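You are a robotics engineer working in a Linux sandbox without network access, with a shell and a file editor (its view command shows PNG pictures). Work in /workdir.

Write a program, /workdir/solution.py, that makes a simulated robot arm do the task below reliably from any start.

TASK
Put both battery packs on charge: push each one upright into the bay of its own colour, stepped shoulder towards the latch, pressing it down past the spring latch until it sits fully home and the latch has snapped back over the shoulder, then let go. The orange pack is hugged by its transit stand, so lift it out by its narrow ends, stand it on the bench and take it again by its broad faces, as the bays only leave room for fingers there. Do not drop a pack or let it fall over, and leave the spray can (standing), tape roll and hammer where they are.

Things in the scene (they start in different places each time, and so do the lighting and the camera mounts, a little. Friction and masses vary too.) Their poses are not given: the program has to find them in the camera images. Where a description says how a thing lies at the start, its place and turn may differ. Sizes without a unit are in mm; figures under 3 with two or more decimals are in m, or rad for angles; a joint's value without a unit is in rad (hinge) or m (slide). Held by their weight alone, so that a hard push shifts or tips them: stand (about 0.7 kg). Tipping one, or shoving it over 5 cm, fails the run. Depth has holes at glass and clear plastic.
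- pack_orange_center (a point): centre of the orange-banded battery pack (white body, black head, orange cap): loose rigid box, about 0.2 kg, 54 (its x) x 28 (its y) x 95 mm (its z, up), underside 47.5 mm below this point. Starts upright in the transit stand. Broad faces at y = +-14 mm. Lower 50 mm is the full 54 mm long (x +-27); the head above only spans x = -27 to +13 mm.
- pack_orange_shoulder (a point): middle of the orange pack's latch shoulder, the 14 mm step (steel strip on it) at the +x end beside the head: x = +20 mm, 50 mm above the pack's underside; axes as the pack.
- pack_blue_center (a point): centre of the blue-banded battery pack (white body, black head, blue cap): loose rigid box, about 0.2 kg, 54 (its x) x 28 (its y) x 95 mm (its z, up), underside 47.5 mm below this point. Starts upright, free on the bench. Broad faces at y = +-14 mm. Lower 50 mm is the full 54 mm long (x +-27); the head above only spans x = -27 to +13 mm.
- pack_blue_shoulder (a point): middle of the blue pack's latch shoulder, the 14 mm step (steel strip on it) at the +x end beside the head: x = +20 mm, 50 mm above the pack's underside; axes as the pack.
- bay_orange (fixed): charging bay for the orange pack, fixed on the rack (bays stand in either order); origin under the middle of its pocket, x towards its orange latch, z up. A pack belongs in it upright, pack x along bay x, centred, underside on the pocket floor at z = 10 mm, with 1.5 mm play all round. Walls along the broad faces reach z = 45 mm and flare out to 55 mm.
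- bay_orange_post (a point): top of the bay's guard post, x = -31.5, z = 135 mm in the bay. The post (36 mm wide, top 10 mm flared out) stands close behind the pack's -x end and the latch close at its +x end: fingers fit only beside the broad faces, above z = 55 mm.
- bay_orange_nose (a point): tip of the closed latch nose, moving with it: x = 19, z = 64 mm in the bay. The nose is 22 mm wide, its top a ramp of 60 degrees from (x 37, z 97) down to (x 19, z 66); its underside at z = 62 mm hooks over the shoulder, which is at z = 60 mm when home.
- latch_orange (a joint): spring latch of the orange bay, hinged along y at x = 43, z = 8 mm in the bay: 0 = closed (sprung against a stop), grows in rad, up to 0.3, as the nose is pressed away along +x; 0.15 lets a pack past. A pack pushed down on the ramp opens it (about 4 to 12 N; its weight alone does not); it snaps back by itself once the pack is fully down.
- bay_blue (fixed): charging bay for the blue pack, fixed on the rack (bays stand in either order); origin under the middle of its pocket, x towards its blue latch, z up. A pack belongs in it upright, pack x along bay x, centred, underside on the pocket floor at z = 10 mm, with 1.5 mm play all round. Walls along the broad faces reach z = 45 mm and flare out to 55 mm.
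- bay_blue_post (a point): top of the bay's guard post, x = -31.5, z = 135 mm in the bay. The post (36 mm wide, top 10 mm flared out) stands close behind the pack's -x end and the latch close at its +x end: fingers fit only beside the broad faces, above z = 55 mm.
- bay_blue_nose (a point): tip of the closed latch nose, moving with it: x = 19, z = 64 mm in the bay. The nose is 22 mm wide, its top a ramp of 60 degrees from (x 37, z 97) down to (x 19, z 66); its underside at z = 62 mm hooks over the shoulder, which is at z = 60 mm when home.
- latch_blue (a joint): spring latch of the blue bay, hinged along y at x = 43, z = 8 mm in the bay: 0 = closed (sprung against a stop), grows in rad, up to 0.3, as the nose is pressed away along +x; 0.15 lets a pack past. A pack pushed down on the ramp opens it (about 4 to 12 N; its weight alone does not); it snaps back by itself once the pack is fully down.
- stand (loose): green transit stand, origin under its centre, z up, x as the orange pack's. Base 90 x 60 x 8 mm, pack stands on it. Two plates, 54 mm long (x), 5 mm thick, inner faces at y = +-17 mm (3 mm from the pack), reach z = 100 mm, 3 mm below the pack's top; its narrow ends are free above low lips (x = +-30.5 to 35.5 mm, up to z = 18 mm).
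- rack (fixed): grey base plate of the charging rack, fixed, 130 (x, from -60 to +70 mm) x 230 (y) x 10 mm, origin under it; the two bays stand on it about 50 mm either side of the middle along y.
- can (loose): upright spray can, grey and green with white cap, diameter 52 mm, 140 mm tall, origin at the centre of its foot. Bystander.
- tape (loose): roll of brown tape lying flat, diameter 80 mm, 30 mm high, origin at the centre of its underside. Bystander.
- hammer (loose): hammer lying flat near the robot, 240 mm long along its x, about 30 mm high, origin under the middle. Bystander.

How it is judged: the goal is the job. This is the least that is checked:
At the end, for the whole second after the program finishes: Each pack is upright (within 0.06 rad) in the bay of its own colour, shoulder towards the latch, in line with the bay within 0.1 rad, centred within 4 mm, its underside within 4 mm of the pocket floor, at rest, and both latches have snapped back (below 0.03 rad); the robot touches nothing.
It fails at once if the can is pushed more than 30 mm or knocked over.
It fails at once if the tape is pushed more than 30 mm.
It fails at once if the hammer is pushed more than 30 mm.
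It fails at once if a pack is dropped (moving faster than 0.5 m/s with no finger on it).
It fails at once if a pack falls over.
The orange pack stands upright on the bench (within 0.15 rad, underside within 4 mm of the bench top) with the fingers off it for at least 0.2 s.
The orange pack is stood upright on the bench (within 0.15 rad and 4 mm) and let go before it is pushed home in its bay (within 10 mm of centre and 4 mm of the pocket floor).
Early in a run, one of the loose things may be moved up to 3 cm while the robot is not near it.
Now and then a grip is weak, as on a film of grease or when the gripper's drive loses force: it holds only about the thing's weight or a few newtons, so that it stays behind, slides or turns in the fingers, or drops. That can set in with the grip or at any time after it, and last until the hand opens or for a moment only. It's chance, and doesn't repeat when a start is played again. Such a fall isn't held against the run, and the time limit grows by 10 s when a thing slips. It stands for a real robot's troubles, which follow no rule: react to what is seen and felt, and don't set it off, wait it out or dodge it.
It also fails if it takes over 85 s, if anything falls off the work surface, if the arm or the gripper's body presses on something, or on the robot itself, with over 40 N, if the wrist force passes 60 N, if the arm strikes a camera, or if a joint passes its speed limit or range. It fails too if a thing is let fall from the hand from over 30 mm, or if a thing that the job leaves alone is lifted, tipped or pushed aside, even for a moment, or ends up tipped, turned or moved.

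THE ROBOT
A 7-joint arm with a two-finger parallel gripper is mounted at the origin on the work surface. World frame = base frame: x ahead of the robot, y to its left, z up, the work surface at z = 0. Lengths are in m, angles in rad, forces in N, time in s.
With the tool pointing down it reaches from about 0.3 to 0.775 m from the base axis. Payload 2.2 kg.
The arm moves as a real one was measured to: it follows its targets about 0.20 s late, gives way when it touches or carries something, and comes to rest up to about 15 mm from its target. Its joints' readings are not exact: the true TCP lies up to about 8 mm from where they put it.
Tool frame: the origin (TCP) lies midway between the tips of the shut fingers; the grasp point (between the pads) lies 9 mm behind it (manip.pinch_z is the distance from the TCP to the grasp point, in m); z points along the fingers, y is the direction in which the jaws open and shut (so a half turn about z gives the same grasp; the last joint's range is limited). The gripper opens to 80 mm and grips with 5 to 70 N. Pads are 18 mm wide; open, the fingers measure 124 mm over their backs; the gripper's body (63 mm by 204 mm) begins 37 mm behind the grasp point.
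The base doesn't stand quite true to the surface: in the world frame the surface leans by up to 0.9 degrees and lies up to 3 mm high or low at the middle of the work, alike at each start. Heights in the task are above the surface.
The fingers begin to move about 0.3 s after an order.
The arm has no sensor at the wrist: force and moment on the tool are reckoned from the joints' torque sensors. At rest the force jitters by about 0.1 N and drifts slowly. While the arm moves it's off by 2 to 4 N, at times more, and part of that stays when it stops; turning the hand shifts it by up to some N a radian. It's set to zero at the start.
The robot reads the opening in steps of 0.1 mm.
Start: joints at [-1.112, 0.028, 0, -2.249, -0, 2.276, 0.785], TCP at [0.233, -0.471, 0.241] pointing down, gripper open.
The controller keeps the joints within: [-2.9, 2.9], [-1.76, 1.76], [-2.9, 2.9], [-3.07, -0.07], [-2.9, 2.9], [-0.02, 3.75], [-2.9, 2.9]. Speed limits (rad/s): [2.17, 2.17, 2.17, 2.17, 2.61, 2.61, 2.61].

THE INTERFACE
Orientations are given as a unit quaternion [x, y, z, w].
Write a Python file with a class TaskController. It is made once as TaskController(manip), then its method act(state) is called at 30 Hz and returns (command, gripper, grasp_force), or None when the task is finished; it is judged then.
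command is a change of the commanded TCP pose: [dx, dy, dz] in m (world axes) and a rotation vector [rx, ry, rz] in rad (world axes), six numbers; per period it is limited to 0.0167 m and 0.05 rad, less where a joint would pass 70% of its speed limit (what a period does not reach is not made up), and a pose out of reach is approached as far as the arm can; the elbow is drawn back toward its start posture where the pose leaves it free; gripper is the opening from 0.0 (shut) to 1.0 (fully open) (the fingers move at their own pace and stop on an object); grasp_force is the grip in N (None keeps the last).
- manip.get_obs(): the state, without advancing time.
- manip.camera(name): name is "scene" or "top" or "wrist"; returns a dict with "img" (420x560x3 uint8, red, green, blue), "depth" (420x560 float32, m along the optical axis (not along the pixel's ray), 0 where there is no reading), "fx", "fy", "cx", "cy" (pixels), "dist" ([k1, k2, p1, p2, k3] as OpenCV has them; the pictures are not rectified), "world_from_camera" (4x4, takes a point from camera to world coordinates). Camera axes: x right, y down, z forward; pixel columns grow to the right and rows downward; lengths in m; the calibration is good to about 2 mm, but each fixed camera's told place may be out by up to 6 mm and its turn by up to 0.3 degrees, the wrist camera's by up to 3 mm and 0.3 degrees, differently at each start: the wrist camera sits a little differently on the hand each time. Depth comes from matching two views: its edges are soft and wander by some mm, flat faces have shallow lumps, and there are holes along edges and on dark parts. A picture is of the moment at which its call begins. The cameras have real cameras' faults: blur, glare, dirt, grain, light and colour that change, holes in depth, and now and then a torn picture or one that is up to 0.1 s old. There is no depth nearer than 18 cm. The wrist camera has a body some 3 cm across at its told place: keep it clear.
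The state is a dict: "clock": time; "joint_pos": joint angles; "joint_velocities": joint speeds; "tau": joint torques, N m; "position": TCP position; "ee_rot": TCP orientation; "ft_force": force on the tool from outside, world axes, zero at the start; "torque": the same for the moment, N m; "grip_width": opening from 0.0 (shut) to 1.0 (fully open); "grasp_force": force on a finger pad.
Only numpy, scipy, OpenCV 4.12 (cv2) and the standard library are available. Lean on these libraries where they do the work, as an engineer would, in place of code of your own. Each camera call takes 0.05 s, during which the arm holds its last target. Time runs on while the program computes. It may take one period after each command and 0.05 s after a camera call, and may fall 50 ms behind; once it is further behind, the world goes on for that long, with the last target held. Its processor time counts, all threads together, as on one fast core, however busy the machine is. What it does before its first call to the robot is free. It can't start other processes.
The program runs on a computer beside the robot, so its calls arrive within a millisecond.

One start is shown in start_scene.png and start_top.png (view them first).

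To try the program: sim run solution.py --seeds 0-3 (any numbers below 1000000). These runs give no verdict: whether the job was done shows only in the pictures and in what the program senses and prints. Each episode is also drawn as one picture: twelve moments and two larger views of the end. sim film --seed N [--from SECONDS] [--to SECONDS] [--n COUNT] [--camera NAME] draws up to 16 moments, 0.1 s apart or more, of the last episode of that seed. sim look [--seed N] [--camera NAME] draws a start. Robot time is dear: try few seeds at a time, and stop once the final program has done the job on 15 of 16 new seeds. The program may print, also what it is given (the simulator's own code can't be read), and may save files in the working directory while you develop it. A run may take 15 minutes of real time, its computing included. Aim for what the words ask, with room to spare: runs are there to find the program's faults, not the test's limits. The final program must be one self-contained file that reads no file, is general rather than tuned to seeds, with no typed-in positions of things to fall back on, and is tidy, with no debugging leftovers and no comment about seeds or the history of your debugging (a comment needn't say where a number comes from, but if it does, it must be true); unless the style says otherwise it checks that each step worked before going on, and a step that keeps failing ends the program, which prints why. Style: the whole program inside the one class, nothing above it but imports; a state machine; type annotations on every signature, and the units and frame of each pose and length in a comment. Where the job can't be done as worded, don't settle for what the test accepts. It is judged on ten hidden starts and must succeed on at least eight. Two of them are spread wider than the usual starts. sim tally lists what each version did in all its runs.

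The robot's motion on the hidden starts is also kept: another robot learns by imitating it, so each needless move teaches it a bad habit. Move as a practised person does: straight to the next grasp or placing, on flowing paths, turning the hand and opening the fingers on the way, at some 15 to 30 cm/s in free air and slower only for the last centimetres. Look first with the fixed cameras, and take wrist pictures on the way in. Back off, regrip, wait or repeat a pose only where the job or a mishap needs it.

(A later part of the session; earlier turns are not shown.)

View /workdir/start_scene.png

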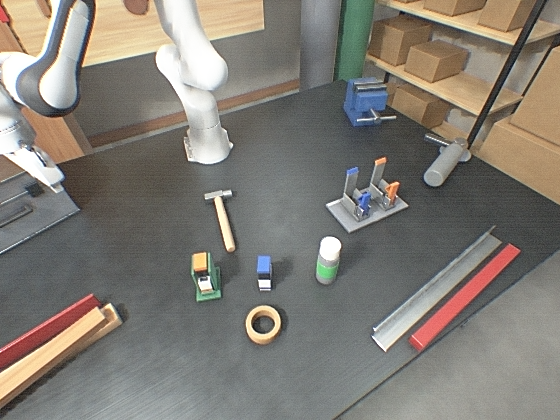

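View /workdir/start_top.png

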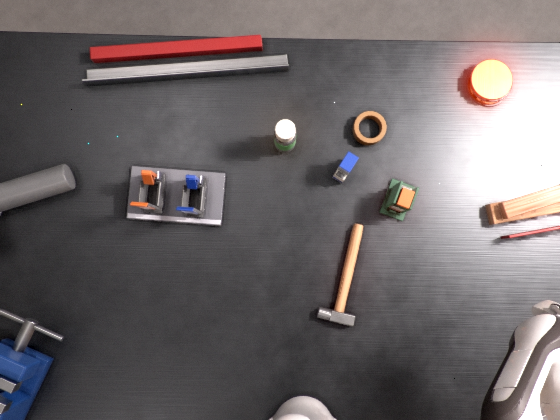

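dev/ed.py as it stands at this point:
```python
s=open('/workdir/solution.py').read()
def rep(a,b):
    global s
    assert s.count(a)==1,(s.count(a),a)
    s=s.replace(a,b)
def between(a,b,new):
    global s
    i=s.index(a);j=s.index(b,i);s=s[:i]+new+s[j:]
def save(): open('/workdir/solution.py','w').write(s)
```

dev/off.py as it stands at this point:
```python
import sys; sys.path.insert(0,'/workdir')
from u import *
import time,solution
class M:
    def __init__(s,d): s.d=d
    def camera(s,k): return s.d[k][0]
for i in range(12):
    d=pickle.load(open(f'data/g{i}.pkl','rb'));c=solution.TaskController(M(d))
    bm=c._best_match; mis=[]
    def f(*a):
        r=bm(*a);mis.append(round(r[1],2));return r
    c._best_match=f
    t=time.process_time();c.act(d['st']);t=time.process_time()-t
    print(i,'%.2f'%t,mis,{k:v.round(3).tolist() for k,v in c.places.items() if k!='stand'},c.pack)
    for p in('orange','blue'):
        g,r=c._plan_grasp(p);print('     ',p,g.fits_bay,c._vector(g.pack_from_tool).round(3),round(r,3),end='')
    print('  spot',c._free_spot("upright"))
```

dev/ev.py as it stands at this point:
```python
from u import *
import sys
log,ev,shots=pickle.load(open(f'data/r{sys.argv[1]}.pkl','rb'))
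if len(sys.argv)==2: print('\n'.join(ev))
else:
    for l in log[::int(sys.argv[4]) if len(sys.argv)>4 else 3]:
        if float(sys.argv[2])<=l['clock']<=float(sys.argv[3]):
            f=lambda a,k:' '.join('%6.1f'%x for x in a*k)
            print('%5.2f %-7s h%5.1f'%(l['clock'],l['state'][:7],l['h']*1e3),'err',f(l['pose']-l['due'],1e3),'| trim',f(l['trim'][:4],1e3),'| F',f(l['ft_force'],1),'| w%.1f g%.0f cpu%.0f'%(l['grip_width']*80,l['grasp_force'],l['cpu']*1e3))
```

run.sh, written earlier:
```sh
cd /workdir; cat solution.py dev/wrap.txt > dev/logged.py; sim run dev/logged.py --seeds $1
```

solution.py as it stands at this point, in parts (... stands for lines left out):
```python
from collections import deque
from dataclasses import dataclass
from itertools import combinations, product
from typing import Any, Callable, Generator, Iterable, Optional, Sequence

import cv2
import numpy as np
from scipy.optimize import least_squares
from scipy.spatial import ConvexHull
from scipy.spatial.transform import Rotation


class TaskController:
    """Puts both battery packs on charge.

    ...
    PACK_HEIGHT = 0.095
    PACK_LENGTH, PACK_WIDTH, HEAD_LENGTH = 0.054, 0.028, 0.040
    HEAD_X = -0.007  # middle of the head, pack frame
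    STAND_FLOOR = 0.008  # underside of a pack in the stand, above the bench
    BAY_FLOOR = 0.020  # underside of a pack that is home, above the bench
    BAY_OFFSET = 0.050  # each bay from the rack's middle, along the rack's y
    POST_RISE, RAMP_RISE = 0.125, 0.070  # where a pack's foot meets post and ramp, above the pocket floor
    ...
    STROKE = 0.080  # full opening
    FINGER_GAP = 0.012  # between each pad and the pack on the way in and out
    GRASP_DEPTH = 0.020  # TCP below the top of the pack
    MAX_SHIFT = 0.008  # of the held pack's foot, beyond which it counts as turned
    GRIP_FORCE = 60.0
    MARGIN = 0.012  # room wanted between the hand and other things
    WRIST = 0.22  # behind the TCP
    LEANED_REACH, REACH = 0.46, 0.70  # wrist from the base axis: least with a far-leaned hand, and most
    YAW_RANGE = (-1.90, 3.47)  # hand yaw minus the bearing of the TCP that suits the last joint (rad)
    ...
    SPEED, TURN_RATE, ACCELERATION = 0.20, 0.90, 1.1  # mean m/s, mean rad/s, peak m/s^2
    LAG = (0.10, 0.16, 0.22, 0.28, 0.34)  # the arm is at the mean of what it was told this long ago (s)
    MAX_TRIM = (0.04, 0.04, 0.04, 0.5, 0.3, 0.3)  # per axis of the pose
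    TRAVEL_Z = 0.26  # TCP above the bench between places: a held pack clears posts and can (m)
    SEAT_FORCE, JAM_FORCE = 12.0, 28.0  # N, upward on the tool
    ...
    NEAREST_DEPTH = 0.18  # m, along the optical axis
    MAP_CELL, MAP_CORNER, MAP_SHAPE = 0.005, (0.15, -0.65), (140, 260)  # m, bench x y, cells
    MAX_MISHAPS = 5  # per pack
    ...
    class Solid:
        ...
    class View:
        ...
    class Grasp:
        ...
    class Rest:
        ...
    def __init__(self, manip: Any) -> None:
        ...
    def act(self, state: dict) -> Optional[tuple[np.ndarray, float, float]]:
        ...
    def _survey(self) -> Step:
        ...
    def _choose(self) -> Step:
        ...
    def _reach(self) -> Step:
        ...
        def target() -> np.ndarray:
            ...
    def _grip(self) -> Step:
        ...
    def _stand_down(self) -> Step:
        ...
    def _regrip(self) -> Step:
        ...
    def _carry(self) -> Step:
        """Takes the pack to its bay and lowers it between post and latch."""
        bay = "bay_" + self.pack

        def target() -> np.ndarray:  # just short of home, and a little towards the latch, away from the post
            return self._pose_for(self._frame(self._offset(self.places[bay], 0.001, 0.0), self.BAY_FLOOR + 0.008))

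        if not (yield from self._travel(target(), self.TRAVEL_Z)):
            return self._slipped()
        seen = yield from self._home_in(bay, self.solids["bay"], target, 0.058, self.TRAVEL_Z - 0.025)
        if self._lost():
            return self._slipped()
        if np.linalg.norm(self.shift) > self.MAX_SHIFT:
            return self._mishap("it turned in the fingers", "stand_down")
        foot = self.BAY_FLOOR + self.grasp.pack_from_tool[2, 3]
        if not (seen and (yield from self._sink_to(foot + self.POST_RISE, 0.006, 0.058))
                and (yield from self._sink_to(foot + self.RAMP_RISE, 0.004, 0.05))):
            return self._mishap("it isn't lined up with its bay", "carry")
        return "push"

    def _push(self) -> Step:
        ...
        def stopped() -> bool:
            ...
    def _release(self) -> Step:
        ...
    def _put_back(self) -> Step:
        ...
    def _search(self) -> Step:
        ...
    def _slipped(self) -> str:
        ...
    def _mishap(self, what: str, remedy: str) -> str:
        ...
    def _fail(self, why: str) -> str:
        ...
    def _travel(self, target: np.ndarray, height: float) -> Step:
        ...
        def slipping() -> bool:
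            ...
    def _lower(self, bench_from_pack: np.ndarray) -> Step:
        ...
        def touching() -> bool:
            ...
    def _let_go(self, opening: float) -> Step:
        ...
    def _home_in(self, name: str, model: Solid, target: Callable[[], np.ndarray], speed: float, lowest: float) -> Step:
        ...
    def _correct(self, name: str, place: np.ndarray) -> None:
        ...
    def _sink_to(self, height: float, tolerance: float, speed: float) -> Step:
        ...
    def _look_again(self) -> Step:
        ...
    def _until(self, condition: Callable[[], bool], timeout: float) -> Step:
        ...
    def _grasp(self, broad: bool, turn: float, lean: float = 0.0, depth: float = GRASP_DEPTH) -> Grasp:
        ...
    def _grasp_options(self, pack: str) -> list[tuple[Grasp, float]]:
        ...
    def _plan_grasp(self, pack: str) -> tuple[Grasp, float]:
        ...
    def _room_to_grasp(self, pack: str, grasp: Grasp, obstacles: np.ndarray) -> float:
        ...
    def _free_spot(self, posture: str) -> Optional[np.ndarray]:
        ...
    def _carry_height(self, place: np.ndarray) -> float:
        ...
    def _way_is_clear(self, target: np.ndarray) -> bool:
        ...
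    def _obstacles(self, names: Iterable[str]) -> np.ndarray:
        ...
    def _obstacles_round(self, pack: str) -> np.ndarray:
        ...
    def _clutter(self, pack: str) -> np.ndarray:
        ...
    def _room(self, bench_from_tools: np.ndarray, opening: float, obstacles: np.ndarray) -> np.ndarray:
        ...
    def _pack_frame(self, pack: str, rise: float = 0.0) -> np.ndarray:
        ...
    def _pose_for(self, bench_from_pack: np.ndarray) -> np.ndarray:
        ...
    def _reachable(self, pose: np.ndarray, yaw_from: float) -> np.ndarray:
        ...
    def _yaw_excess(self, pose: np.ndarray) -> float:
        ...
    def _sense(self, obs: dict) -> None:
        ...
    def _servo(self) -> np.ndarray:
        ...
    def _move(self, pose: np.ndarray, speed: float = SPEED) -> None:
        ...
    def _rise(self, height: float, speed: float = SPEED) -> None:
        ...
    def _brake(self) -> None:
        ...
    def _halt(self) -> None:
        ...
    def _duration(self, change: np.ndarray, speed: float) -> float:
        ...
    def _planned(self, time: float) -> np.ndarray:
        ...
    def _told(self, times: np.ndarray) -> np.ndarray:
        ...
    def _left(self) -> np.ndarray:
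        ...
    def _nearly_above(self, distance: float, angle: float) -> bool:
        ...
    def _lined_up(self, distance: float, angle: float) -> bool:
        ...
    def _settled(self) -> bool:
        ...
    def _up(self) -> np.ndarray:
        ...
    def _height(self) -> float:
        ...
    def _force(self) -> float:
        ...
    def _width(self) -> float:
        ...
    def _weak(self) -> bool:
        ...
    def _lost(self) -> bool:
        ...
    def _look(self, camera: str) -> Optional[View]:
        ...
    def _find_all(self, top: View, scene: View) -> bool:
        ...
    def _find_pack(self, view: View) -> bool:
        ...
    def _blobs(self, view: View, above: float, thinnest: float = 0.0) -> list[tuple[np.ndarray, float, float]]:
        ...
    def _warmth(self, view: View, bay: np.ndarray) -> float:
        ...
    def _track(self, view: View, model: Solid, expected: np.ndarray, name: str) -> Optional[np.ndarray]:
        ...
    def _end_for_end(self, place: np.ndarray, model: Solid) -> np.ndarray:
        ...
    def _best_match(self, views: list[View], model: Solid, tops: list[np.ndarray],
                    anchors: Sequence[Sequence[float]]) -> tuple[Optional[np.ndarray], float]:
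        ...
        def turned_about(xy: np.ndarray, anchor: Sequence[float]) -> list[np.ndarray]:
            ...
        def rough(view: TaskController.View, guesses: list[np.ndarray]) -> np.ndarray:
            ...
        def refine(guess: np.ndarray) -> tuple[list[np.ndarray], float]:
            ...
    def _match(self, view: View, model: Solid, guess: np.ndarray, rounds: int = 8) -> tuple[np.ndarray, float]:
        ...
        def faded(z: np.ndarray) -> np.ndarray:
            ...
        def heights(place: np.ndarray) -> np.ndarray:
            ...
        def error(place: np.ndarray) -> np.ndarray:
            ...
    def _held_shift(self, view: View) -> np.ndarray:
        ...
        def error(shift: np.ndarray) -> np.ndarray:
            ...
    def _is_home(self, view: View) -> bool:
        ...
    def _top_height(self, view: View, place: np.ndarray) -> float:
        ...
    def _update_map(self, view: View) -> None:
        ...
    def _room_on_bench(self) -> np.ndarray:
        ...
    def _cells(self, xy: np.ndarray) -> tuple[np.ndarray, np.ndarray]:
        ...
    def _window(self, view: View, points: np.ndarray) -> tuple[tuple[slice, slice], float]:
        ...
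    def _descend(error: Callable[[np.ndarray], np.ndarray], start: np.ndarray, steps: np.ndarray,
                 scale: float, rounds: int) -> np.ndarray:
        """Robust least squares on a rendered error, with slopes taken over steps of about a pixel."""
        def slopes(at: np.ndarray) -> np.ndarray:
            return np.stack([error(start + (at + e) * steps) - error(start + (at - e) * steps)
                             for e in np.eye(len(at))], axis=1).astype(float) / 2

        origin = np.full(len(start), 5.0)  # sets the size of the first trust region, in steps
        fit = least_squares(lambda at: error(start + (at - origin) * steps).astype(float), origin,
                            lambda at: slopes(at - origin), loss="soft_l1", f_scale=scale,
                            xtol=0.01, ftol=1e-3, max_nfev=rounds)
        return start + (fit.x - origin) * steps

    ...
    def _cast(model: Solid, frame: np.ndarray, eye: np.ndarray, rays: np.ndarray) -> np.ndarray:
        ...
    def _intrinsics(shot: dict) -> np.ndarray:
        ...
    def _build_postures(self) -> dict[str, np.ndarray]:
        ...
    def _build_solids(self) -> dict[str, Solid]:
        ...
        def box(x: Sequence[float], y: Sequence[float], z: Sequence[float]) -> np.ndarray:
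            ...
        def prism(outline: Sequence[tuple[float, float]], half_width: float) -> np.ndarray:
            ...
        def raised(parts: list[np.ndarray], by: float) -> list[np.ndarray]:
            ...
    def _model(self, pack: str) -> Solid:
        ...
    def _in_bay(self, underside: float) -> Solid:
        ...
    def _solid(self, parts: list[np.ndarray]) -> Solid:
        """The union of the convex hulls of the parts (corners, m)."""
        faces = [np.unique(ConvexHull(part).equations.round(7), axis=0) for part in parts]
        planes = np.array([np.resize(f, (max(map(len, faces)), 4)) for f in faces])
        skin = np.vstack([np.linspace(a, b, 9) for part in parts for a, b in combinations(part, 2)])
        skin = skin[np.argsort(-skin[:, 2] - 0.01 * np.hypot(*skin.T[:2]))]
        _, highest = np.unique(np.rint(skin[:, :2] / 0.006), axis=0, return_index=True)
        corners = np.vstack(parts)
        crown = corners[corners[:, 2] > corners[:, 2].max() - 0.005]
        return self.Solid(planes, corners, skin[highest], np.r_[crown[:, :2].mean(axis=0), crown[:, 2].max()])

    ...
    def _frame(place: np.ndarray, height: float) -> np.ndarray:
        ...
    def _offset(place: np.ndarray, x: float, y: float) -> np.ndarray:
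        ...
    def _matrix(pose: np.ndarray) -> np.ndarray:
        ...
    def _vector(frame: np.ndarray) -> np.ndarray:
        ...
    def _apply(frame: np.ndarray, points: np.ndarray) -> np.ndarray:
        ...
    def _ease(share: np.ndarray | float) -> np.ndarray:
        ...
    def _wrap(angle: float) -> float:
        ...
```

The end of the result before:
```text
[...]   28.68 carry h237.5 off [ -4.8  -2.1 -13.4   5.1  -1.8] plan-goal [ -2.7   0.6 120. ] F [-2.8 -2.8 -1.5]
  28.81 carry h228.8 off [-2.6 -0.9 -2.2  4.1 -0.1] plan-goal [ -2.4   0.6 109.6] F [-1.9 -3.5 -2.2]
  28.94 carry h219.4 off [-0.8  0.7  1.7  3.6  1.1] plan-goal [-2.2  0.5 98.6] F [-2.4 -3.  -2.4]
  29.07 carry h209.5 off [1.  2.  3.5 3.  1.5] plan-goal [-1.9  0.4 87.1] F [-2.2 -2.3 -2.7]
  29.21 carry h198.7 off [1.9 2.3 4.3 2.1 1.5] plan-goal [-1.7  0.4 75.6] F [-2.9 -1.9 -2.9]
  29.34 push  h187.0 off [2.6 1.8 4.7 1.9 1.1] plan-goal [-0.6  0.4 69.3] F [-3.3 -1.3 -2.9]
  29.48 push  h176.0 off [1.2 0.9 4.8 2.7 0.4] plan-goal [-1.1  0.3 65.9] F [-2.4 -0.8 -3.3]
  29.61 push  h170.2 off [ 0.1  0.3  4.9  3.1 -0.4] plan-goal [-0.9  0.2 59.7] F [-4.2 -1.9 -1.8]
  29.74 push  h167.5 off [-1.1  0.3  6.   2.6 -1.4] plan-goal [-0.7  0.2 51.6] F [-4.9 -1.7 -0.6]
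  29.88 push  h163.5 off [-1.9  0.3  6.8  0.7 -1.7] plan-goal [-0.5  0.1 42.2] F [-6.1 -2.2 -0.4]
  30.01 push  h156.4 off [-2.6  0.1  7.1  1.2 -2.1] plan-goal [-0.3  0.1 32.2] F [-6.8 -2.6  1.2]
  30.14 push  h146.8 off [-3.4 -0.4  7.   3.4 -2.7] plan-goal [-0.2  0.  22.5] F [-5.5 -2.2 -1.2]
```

```bash
cd /workdir && cat > dev/e94.py <<'EOF'
from ed import *
rep('''self._sink_to(foot + self.RAMP_RISE, 0.004, 0.05)''','''self._sink_to(foot + self.RAMP_RISE, 0.006, 0.05)''')
save()
EOF
python3 dev/e94.py; python3 - <<'EOF'
import ast,re
s=open('/workdir/solution.py').read(); t=ast.parse(s)
for n in ast.walk(t):
    if isinstance(n,ast.FunctionDef):
        if n.returns is None or any(a.annotation is None for a in n.args.args if a.arg!='self'): print('unannotated',n.name)
        if len(re.findall(r'\b'+n.name+r'\b',s))<2: print('unused',n.name)
for w in set(re.findall(r'\b[A-Z][A-Z_]{2,}\b',s))|{'deque','dataclass','combinations','product','Any','Callable','Generator','Iterable','Optional','Sequence','least_squares','ConvexHull'}:
    if len(re.findall(r'\b'+w+r'\b',s))<2: print('once',w)
print([i for i,l in enumerate(s.split('\n'),1) if len(l)>120], re.findall(r'(?i)seed|debug|todo\b',s))
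EOF
export OMP_NUM_THREADS=1 OPENBLAS_NUM_THREADS=1; python3 dev/off.py 2>&1 | tail -14 | cut -c1-200
```

```bash
cd /workdir && sim run solution.py --seeds 100-103; sim tally | tail -2
```

```text
unused __init__
unused act
once MORPH_CLOSE
once MORPH_OPEN
once MORPH_ELLIPSE
[] []
5 1.44 [0.07, 0.06, 0.08, 0.16] {'can': [0.648, 0.002, -2.402], 'orange': [0.506, -0.239, -0.289], 'blue': [0.499, -0.076, -0.103], 'bay_blue': [0.542, 0.267, 0.119], 'bay_orange': [0.53, 0.366, 0.119
      orange False [-0.007  0.     0.075 -1.571  0.     0.   ] 0.11      blue True [ 0.001  0.     0.075  0.     0.    -0.   ] 0.039  spot [0.43  0.085 0.119]
6 1.34 [0.08, 0.08, 0.11, 0.15] {'can': [0.73, -0.025, 0.187], 'orange': [0.532, -0.331, -0.163], 'blue': [0.508, -0.031, -1.074], 'bay_blue': [0.506, 0.157, -0.167], 'bay_orange': [0.522, 0.256, -0.1
      orange False [-0.007  0.     0.075 -1.571  0.     0.   ] 0.229      blue True [ 0.001  0.     0.075  0.     0.    -0.   ] 0.092  spot [ 0.34  -0.2   -0.167]
7 1.26 [0.09, 0.06, 0.08, 0.14] {'can': [0.692, 0.006, -2.219], 'orange': [0.547, -0.319, 0.555], 'blue': [0.554, -0.051, -1.172], 'bay_blue': [0.578, 0.304, -0.129], 'bay_orange': [0.565, 0.204, -0.1
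      orange False [-0.007  0.     0.075 -1.571  0.     0.   ] 0.189      blue True [ 0.001  0.     0.075  0.     0.    -0.   ] 0.021  spot [ 0.3    -0.335  -0.1295]
8 1.44 [0.07, 0.08, 0.08, 0.15] {'can': [0.686, -0.027, -0.312], 'orange': [0.573, -0.293, -0.349], 'blue': [0.582, -0.112, 0.546], 'bay_blue': [0.541, 0.195, 0.23], 'bay_orange': [0.518, 0.292, 0.23]
      orange False [-0.007  0.     0.075 -1.571  0.     0.   ] 0.116      blue True [ 0.001  0.     0.075  0.     0.    -0.   ] 0.026  spot [ 0.3    -0.29    0.2298]
9 1.44 [0.08, 0.08, 0.07, 0.2] {'can': [0.656, 0.023, -2.675], 'orange': [0.47, -0.358, 0.175], 'blue': [0.544, -0.109, 2.678], 'bay_blue': [0.459, 0.169, -0.23], 'bay_orange': [0.482, 0.266, -0.23]} 
      orange False [-0.007  0.     0.075 -1.571  0.     0.   ] 0.18      blue True [0.001 0.    0.075 3.142 0.    0.   ] 0.04  spot [ 0.39   -0.005  -0.2302]
10 1.47 [0.07, 0.06, 0.07, 0.19] {'can': [0.701, 0.007, -2.749], 'orange': [0.555, -0.277, -0.427], 'blue': [0.597, -0.189, -1.879], 'bay_blue': [0.591, 0.269, -0.206], 'bay_orange': [0.57, 0.171, -0.
      orange False [-0.007  0.     0.075 -1.571  0.     0.   ] 0.062      blue True [ 0.001  0.     0.075  0.     0.    -0.   ] 0.045  spot [ 0.375  -0.2    -0.2063]
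11 1.54 [0.08, 0.08, 0.08, 0.16] {'can': [0.734, 0.017, -2.356], 'orange': [0.61, -0.255, -0.299], 'blue': [0.484, 0.044, 2.547], 'bay_blue': [0.622, 0.186, 0.126], 'bay_orange': [0.609, 0.285, 0.126]
      orange False [-0.007  0.     0.075 -1.571  0.     0.   ] 0.2      blue True [0.001 0.    0.075 3.142 0.    0.   ] 0.056  spot [ 0.3    -0.335   0.1263]
```

```text
seed 100: ran (29.31 s, 0.24 s of it while the program computed)
  peaks (forces smoothed over 0.04 s; joint_speed as a share of its limit): {'wrist_N': 16.58, 'joint_speed': 0.64}
  printed:
    Both packs are home and latched.
seed 101: ran (25.86 s, 0.21 s of it while the program computed)
  peaks (forces smoothed over 0.04 s; joint_speed as a share of its limit): {'wrist_N': 16.98, 'joint_speed': 0.7}
  printed:
    Both packs are home and latched.
seed 102: ran (27.82 s, 0.25 s of it while the program computed)
  peaks (forces smoothed over 0.04 s; joint_speed as a share of its limit): {'wrist_N': 15.33, 'joint_speed': 0.66}
  printed:
    Both packs are home and latched.
seed 103: ran (28.86 s, 0.33 s of it while the program computed)
  peaks (forces smoothed over 0.04 s; joint_speed as a share of its limit): {'wrist_N': 17.38, 'joint_speed': 0.5}
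  printed:
    Both packs are home and latched.
seed 100 drawn, picture: /workdir/pics/film_66_100.png
seed 101 drawn, picture: /workdir/pics/film_66_101.png
seed 102 drawn, picture: /workdir/pics/film_66_102.png
seed 103 drawn, picture: /workdir/pics/film_66_103.png
4 run
version 19, dev/logged.py: 4 runs, on seeds 24,30-32; peak wrist force 17 N, highest fall 0 mm, largest shift of a thing to be left alone 2 mm
version 20, solution.py as it stands: 4 runs, on seeds 100-103; peak wrist force 17 N, highest fall 0 mm, largest shift of a thing to be left alone 0 mm
```

View /workdir/pics/film_66_100.png

View /workdir/pics/film_66_101.png

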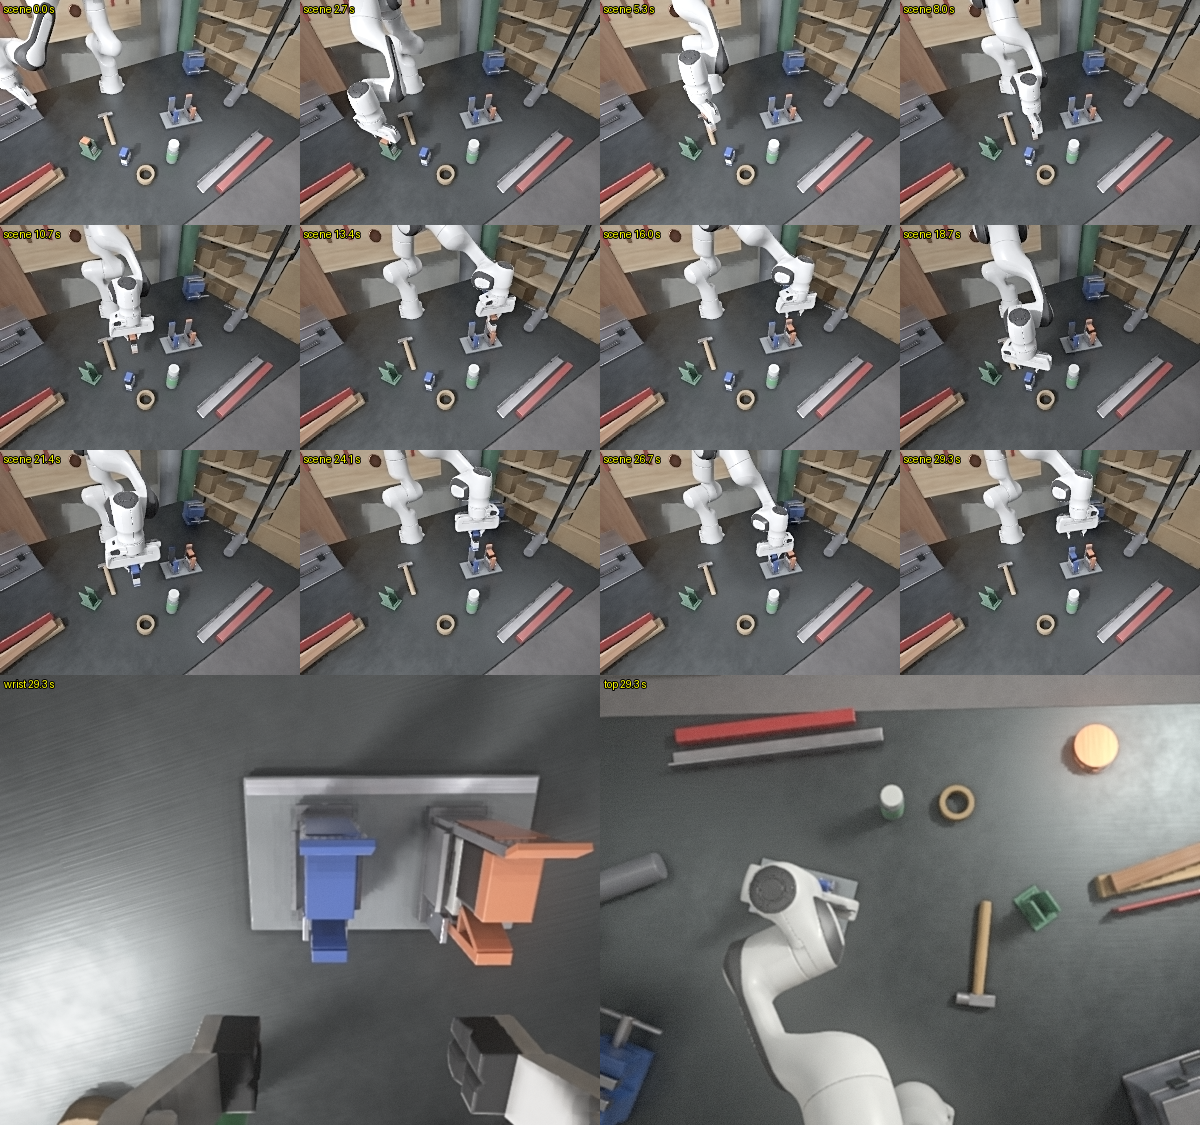

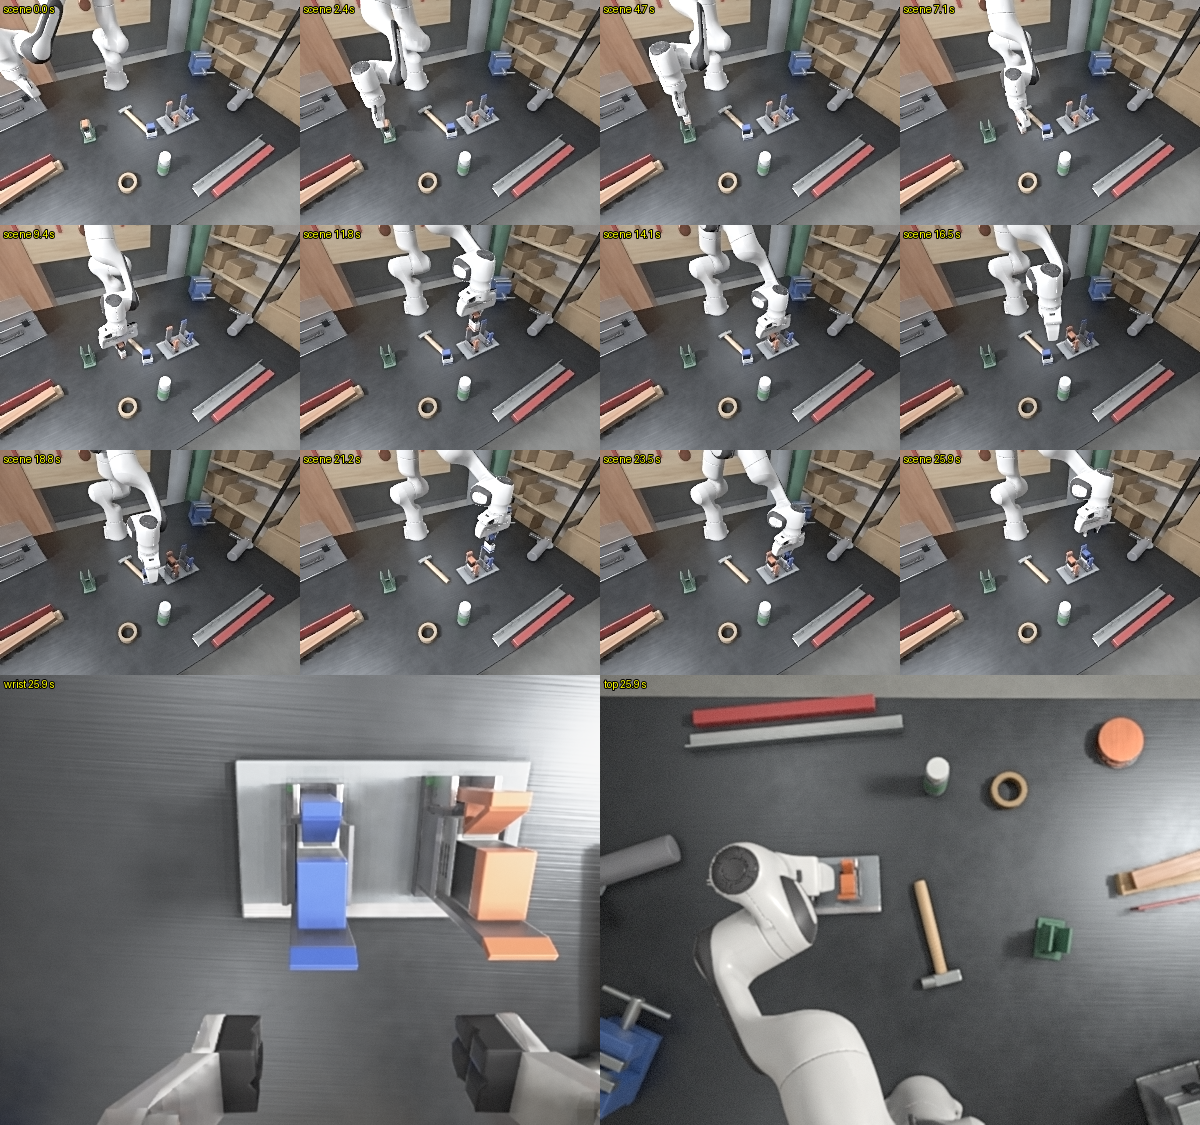

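```bash
cd /workdir && sim run solution.py --seeds 104-109; sim tally | tail -1
```

```text
seed 104: ran (29.11 s, 0.23 s of it while the program computed)
  peaks (forces smoothed over 0.04 s; joint_speed as a share of its limit): {'wrist_N': 16.47, 'joint_speed': 0.7}
  printed:
    Both packs are home and latched.
seed 105: ran (25.97 s, 0.25 s of it while the program computed)
  peaks (forces smoothed over 0.04 s; joint_speed as a share of its limit): {'wrist_N': 14.26, 'joint_speed': 0.47}
  printed:
    Both packs are home and latched.
seed 106: ran (33.15 s, 0.23 s of it while the program computed)
  peaks (forces smoothed over 0.04 s; joint_speed as a share of its limit): {'wrist_N': 15.74, 'joint_speed': 0.7}
  printed:
    Both packs are home and latched.
seed 107: ran (32.46 s, 0.24 s of it while the program computed)
  peaks (forces smoothed over 0.04 s; joint_speed as a share of its limit): {'wrist_N': 13.67, 'joint_speed': 0.69}
  printed:
    3.7 s, orange pack: the grip went weak.
    6.5 s, orange pack: the grip went weak.
    Both packs are home and latched.
seed 108: ran (33.98 s, 0.23 s of it while the program computed)
  peaks (forces smoothed over 0.04 s; joint_speed as a share of its limit): {'wrist_N': 16.17, 'joint_speed': 0.7}
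  printed:
    9.8 s, orange pack: the grip went weak.
    12.2 s, orange pack: the grip went weak.
    Both packs are home and latched.
seed 109: ran (30.29 s, 0.26 s of it while the program computed)
  peaks (forces smoothed over 0.04 s; joint_speed as a share of its limit): {'wrist_N': 6.14, 'joint_speed': 0.64}
  printed:
    20.0 s, orange pack: it isn't lined up with its bay.
    21.8 s, orange pack: it isn't lined up with its bay.
    23.6 s, orange pack: it isn't lined up with its bay.
    25.4 s, orange pack: it isn't lined up with its bay.
    27.2 s, orange pack: it isn't lined up with its bay.
    29.0 s, orange pack: it isn't lined up with its bay.
    Stopped: the orange pack keeps going wrong; last, it isn't lined up with its bay.
seed 104 drawn, picture: /workdir/pics/film_72_104.png
seed 105 drawn, picture: /workdir/pics/film_72_105.png
seed 106 drawn, picture: /workdir/pics/film_72_106.png
seed 107 drawn, picture: /workdir/pics/film_72_107.png
seed 108 drawn, picture: /workdir/pics/film_72_108.png
seed 109 drawn, picture: /workdir/pics/film_72_109.png
6 run
version 20, solution.py as it stands: 10 runs, on seeds 100-109; peak wrist force 17 N, highest fall 0 mm, largest shift of a thing to be left alone 1 mm
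```

View /workdir/pics/film_72_109.png

```bash
cd /workdir && rm -f data/s[0-9]*_*; bash dev/run.sh 109 | tail -12; python3 dev/ev.py 43 | cut -c1-160 | head -70
```

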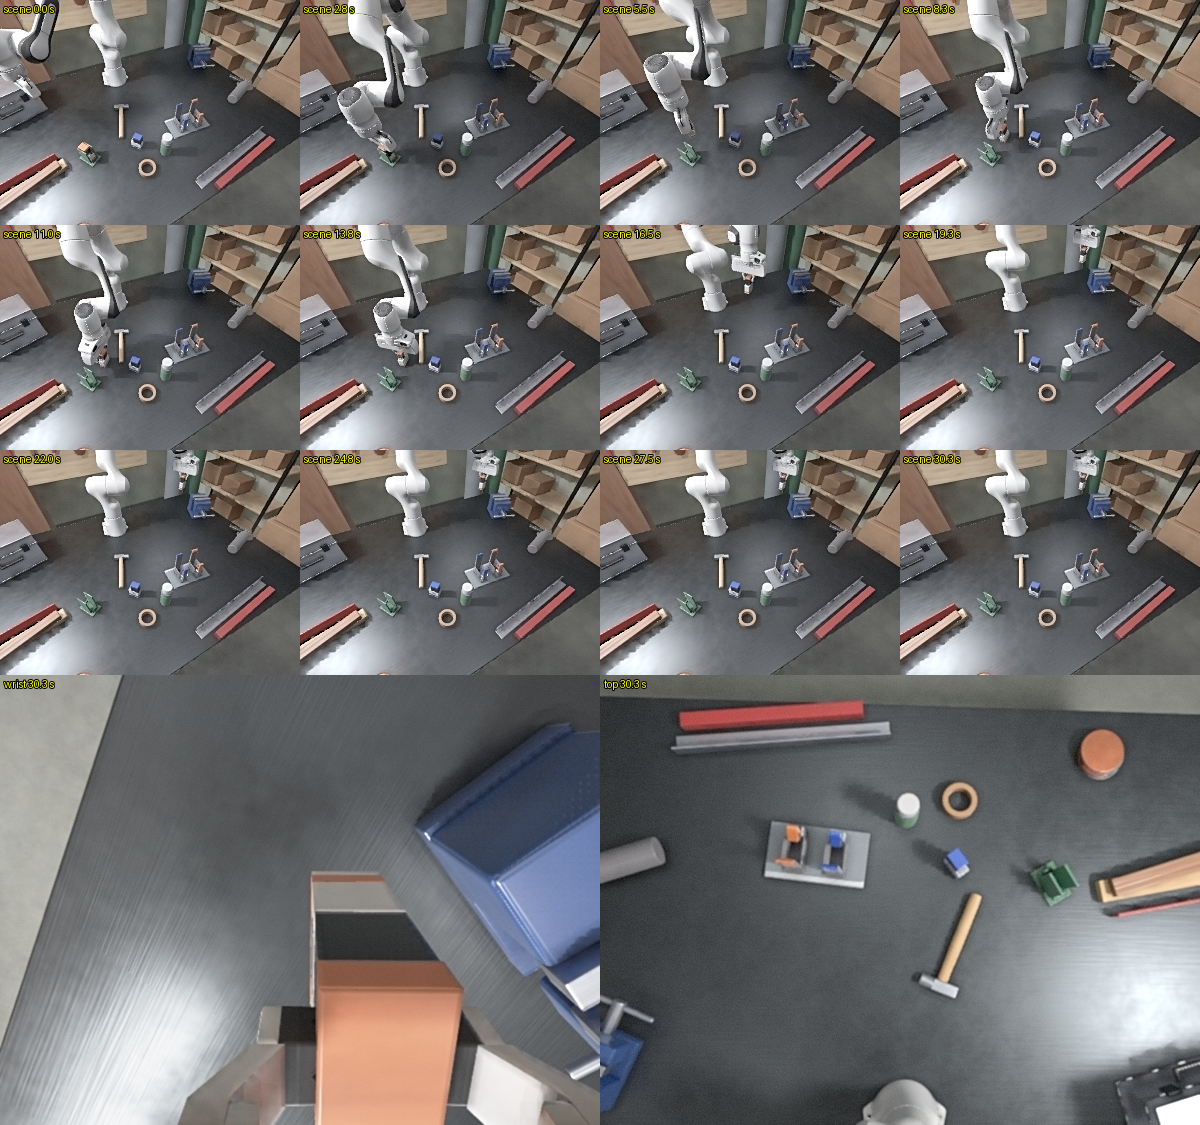

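```text
  peaks (forces smoothed over 0.04 s; joint_speed as a share of its limit): {'wrist_N': 5.53, 'joint_speed': 0.64}
  printed:
    20.0 s, orange pack: it isn't lined up with its bay.
    21.8 s, orange pack: it isn't lined up with its bay.
    23.6 s, orange pack: it isn't lined up with its bay.
    25.4 s, orange pack: it isn't lined up with its bay.
    27.2 s, orange pack: it isn't lined up with its bay.
    29.0 s, orange pack: it isn't lined up with its bay.
    Stopped: the orange pack keeps going wrong; last, it isn't lined up with its bay.
    log 43
seed 109 drawn, picture: /workdir/pics/film_73_109.png
1 run
0.00 choose plan orange False [-0.  0. -1.] 0.1453 doubt [0. 0.] dis [0. 0.]
0.00 choose plan blue True [ 0.  0. -1.] 0.0404 doubt [0. 0.] dis [0. 0.]
0.00 choose -> orange False [-0.  0. -1.] [-0. -1.  0.]
0.44 reach -> orange False [-0.  0. -1.] [-0. -1.  0.]
1.64 reach #2 track orange [ 0.5302 -0.3441  0.5738] 0.1963 lvl 0.0086 h 0.2445
1.79 reach #3 track orange [ 0.5308 -0.3442  0.5738] 0.198 lvl 0.0089 h 0.2344
1.94 reach #4 track orange [ 0.5313 -0.3443  0.5667] 0.1818 lvl 0.009 h 0.2319
2.09 reach #5 track orange [ 0.5319 -0.3443  0.57  ] 0.1542 lvl 0.0091 h 0.2244
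3.17 grip -> orange False [-0.  0. -1.] [-0. -1.  0.]
3.29 grip #6 track can [ 6.7510e-01  2.0000e-04 -1.9636e+00] 0.0824 lvl -0.0008 h 0.0826
3.33 grip #6 track blue [ 0.5751 -0.1099 -2.4108] 0.0819 lvl 0.0007 h 0.0817
3.79 stand_down spot [ 0.45   -0.24   -0.7191]
3.79 stand_down -> orange False [-0.  0. -1.] [-0. -1.  0.]
7.64 regrip plan orange True [ 0.  0. -1.] 0.0688 doubt [0.0055 0.0001] dis [0. 0.]
7.64 regrip -> orange True [ 0.  0. -1.] [-1.  0.  0.]
12.91 grip -> orange True [ 0.  0. -1.] [-1.  0.  0.]
13.51 carry -> orange True [ 0.  0. -1.] [-1.  0.  0.]
18.24 carry #8 track bay_orange None 0.9963 lvl None h 0.2718
18.24 carry      shift [-2.7775  3.8971  0.    ]
18.39 carry #9 track bay_orange None 0.9961 lvl None h 0.2846
18.39 carry      shift [-2.31    3.1947  0.    ]
29.04 failed -> orange True [ 0.  0. -1.] [-1.  0.  0.]
```

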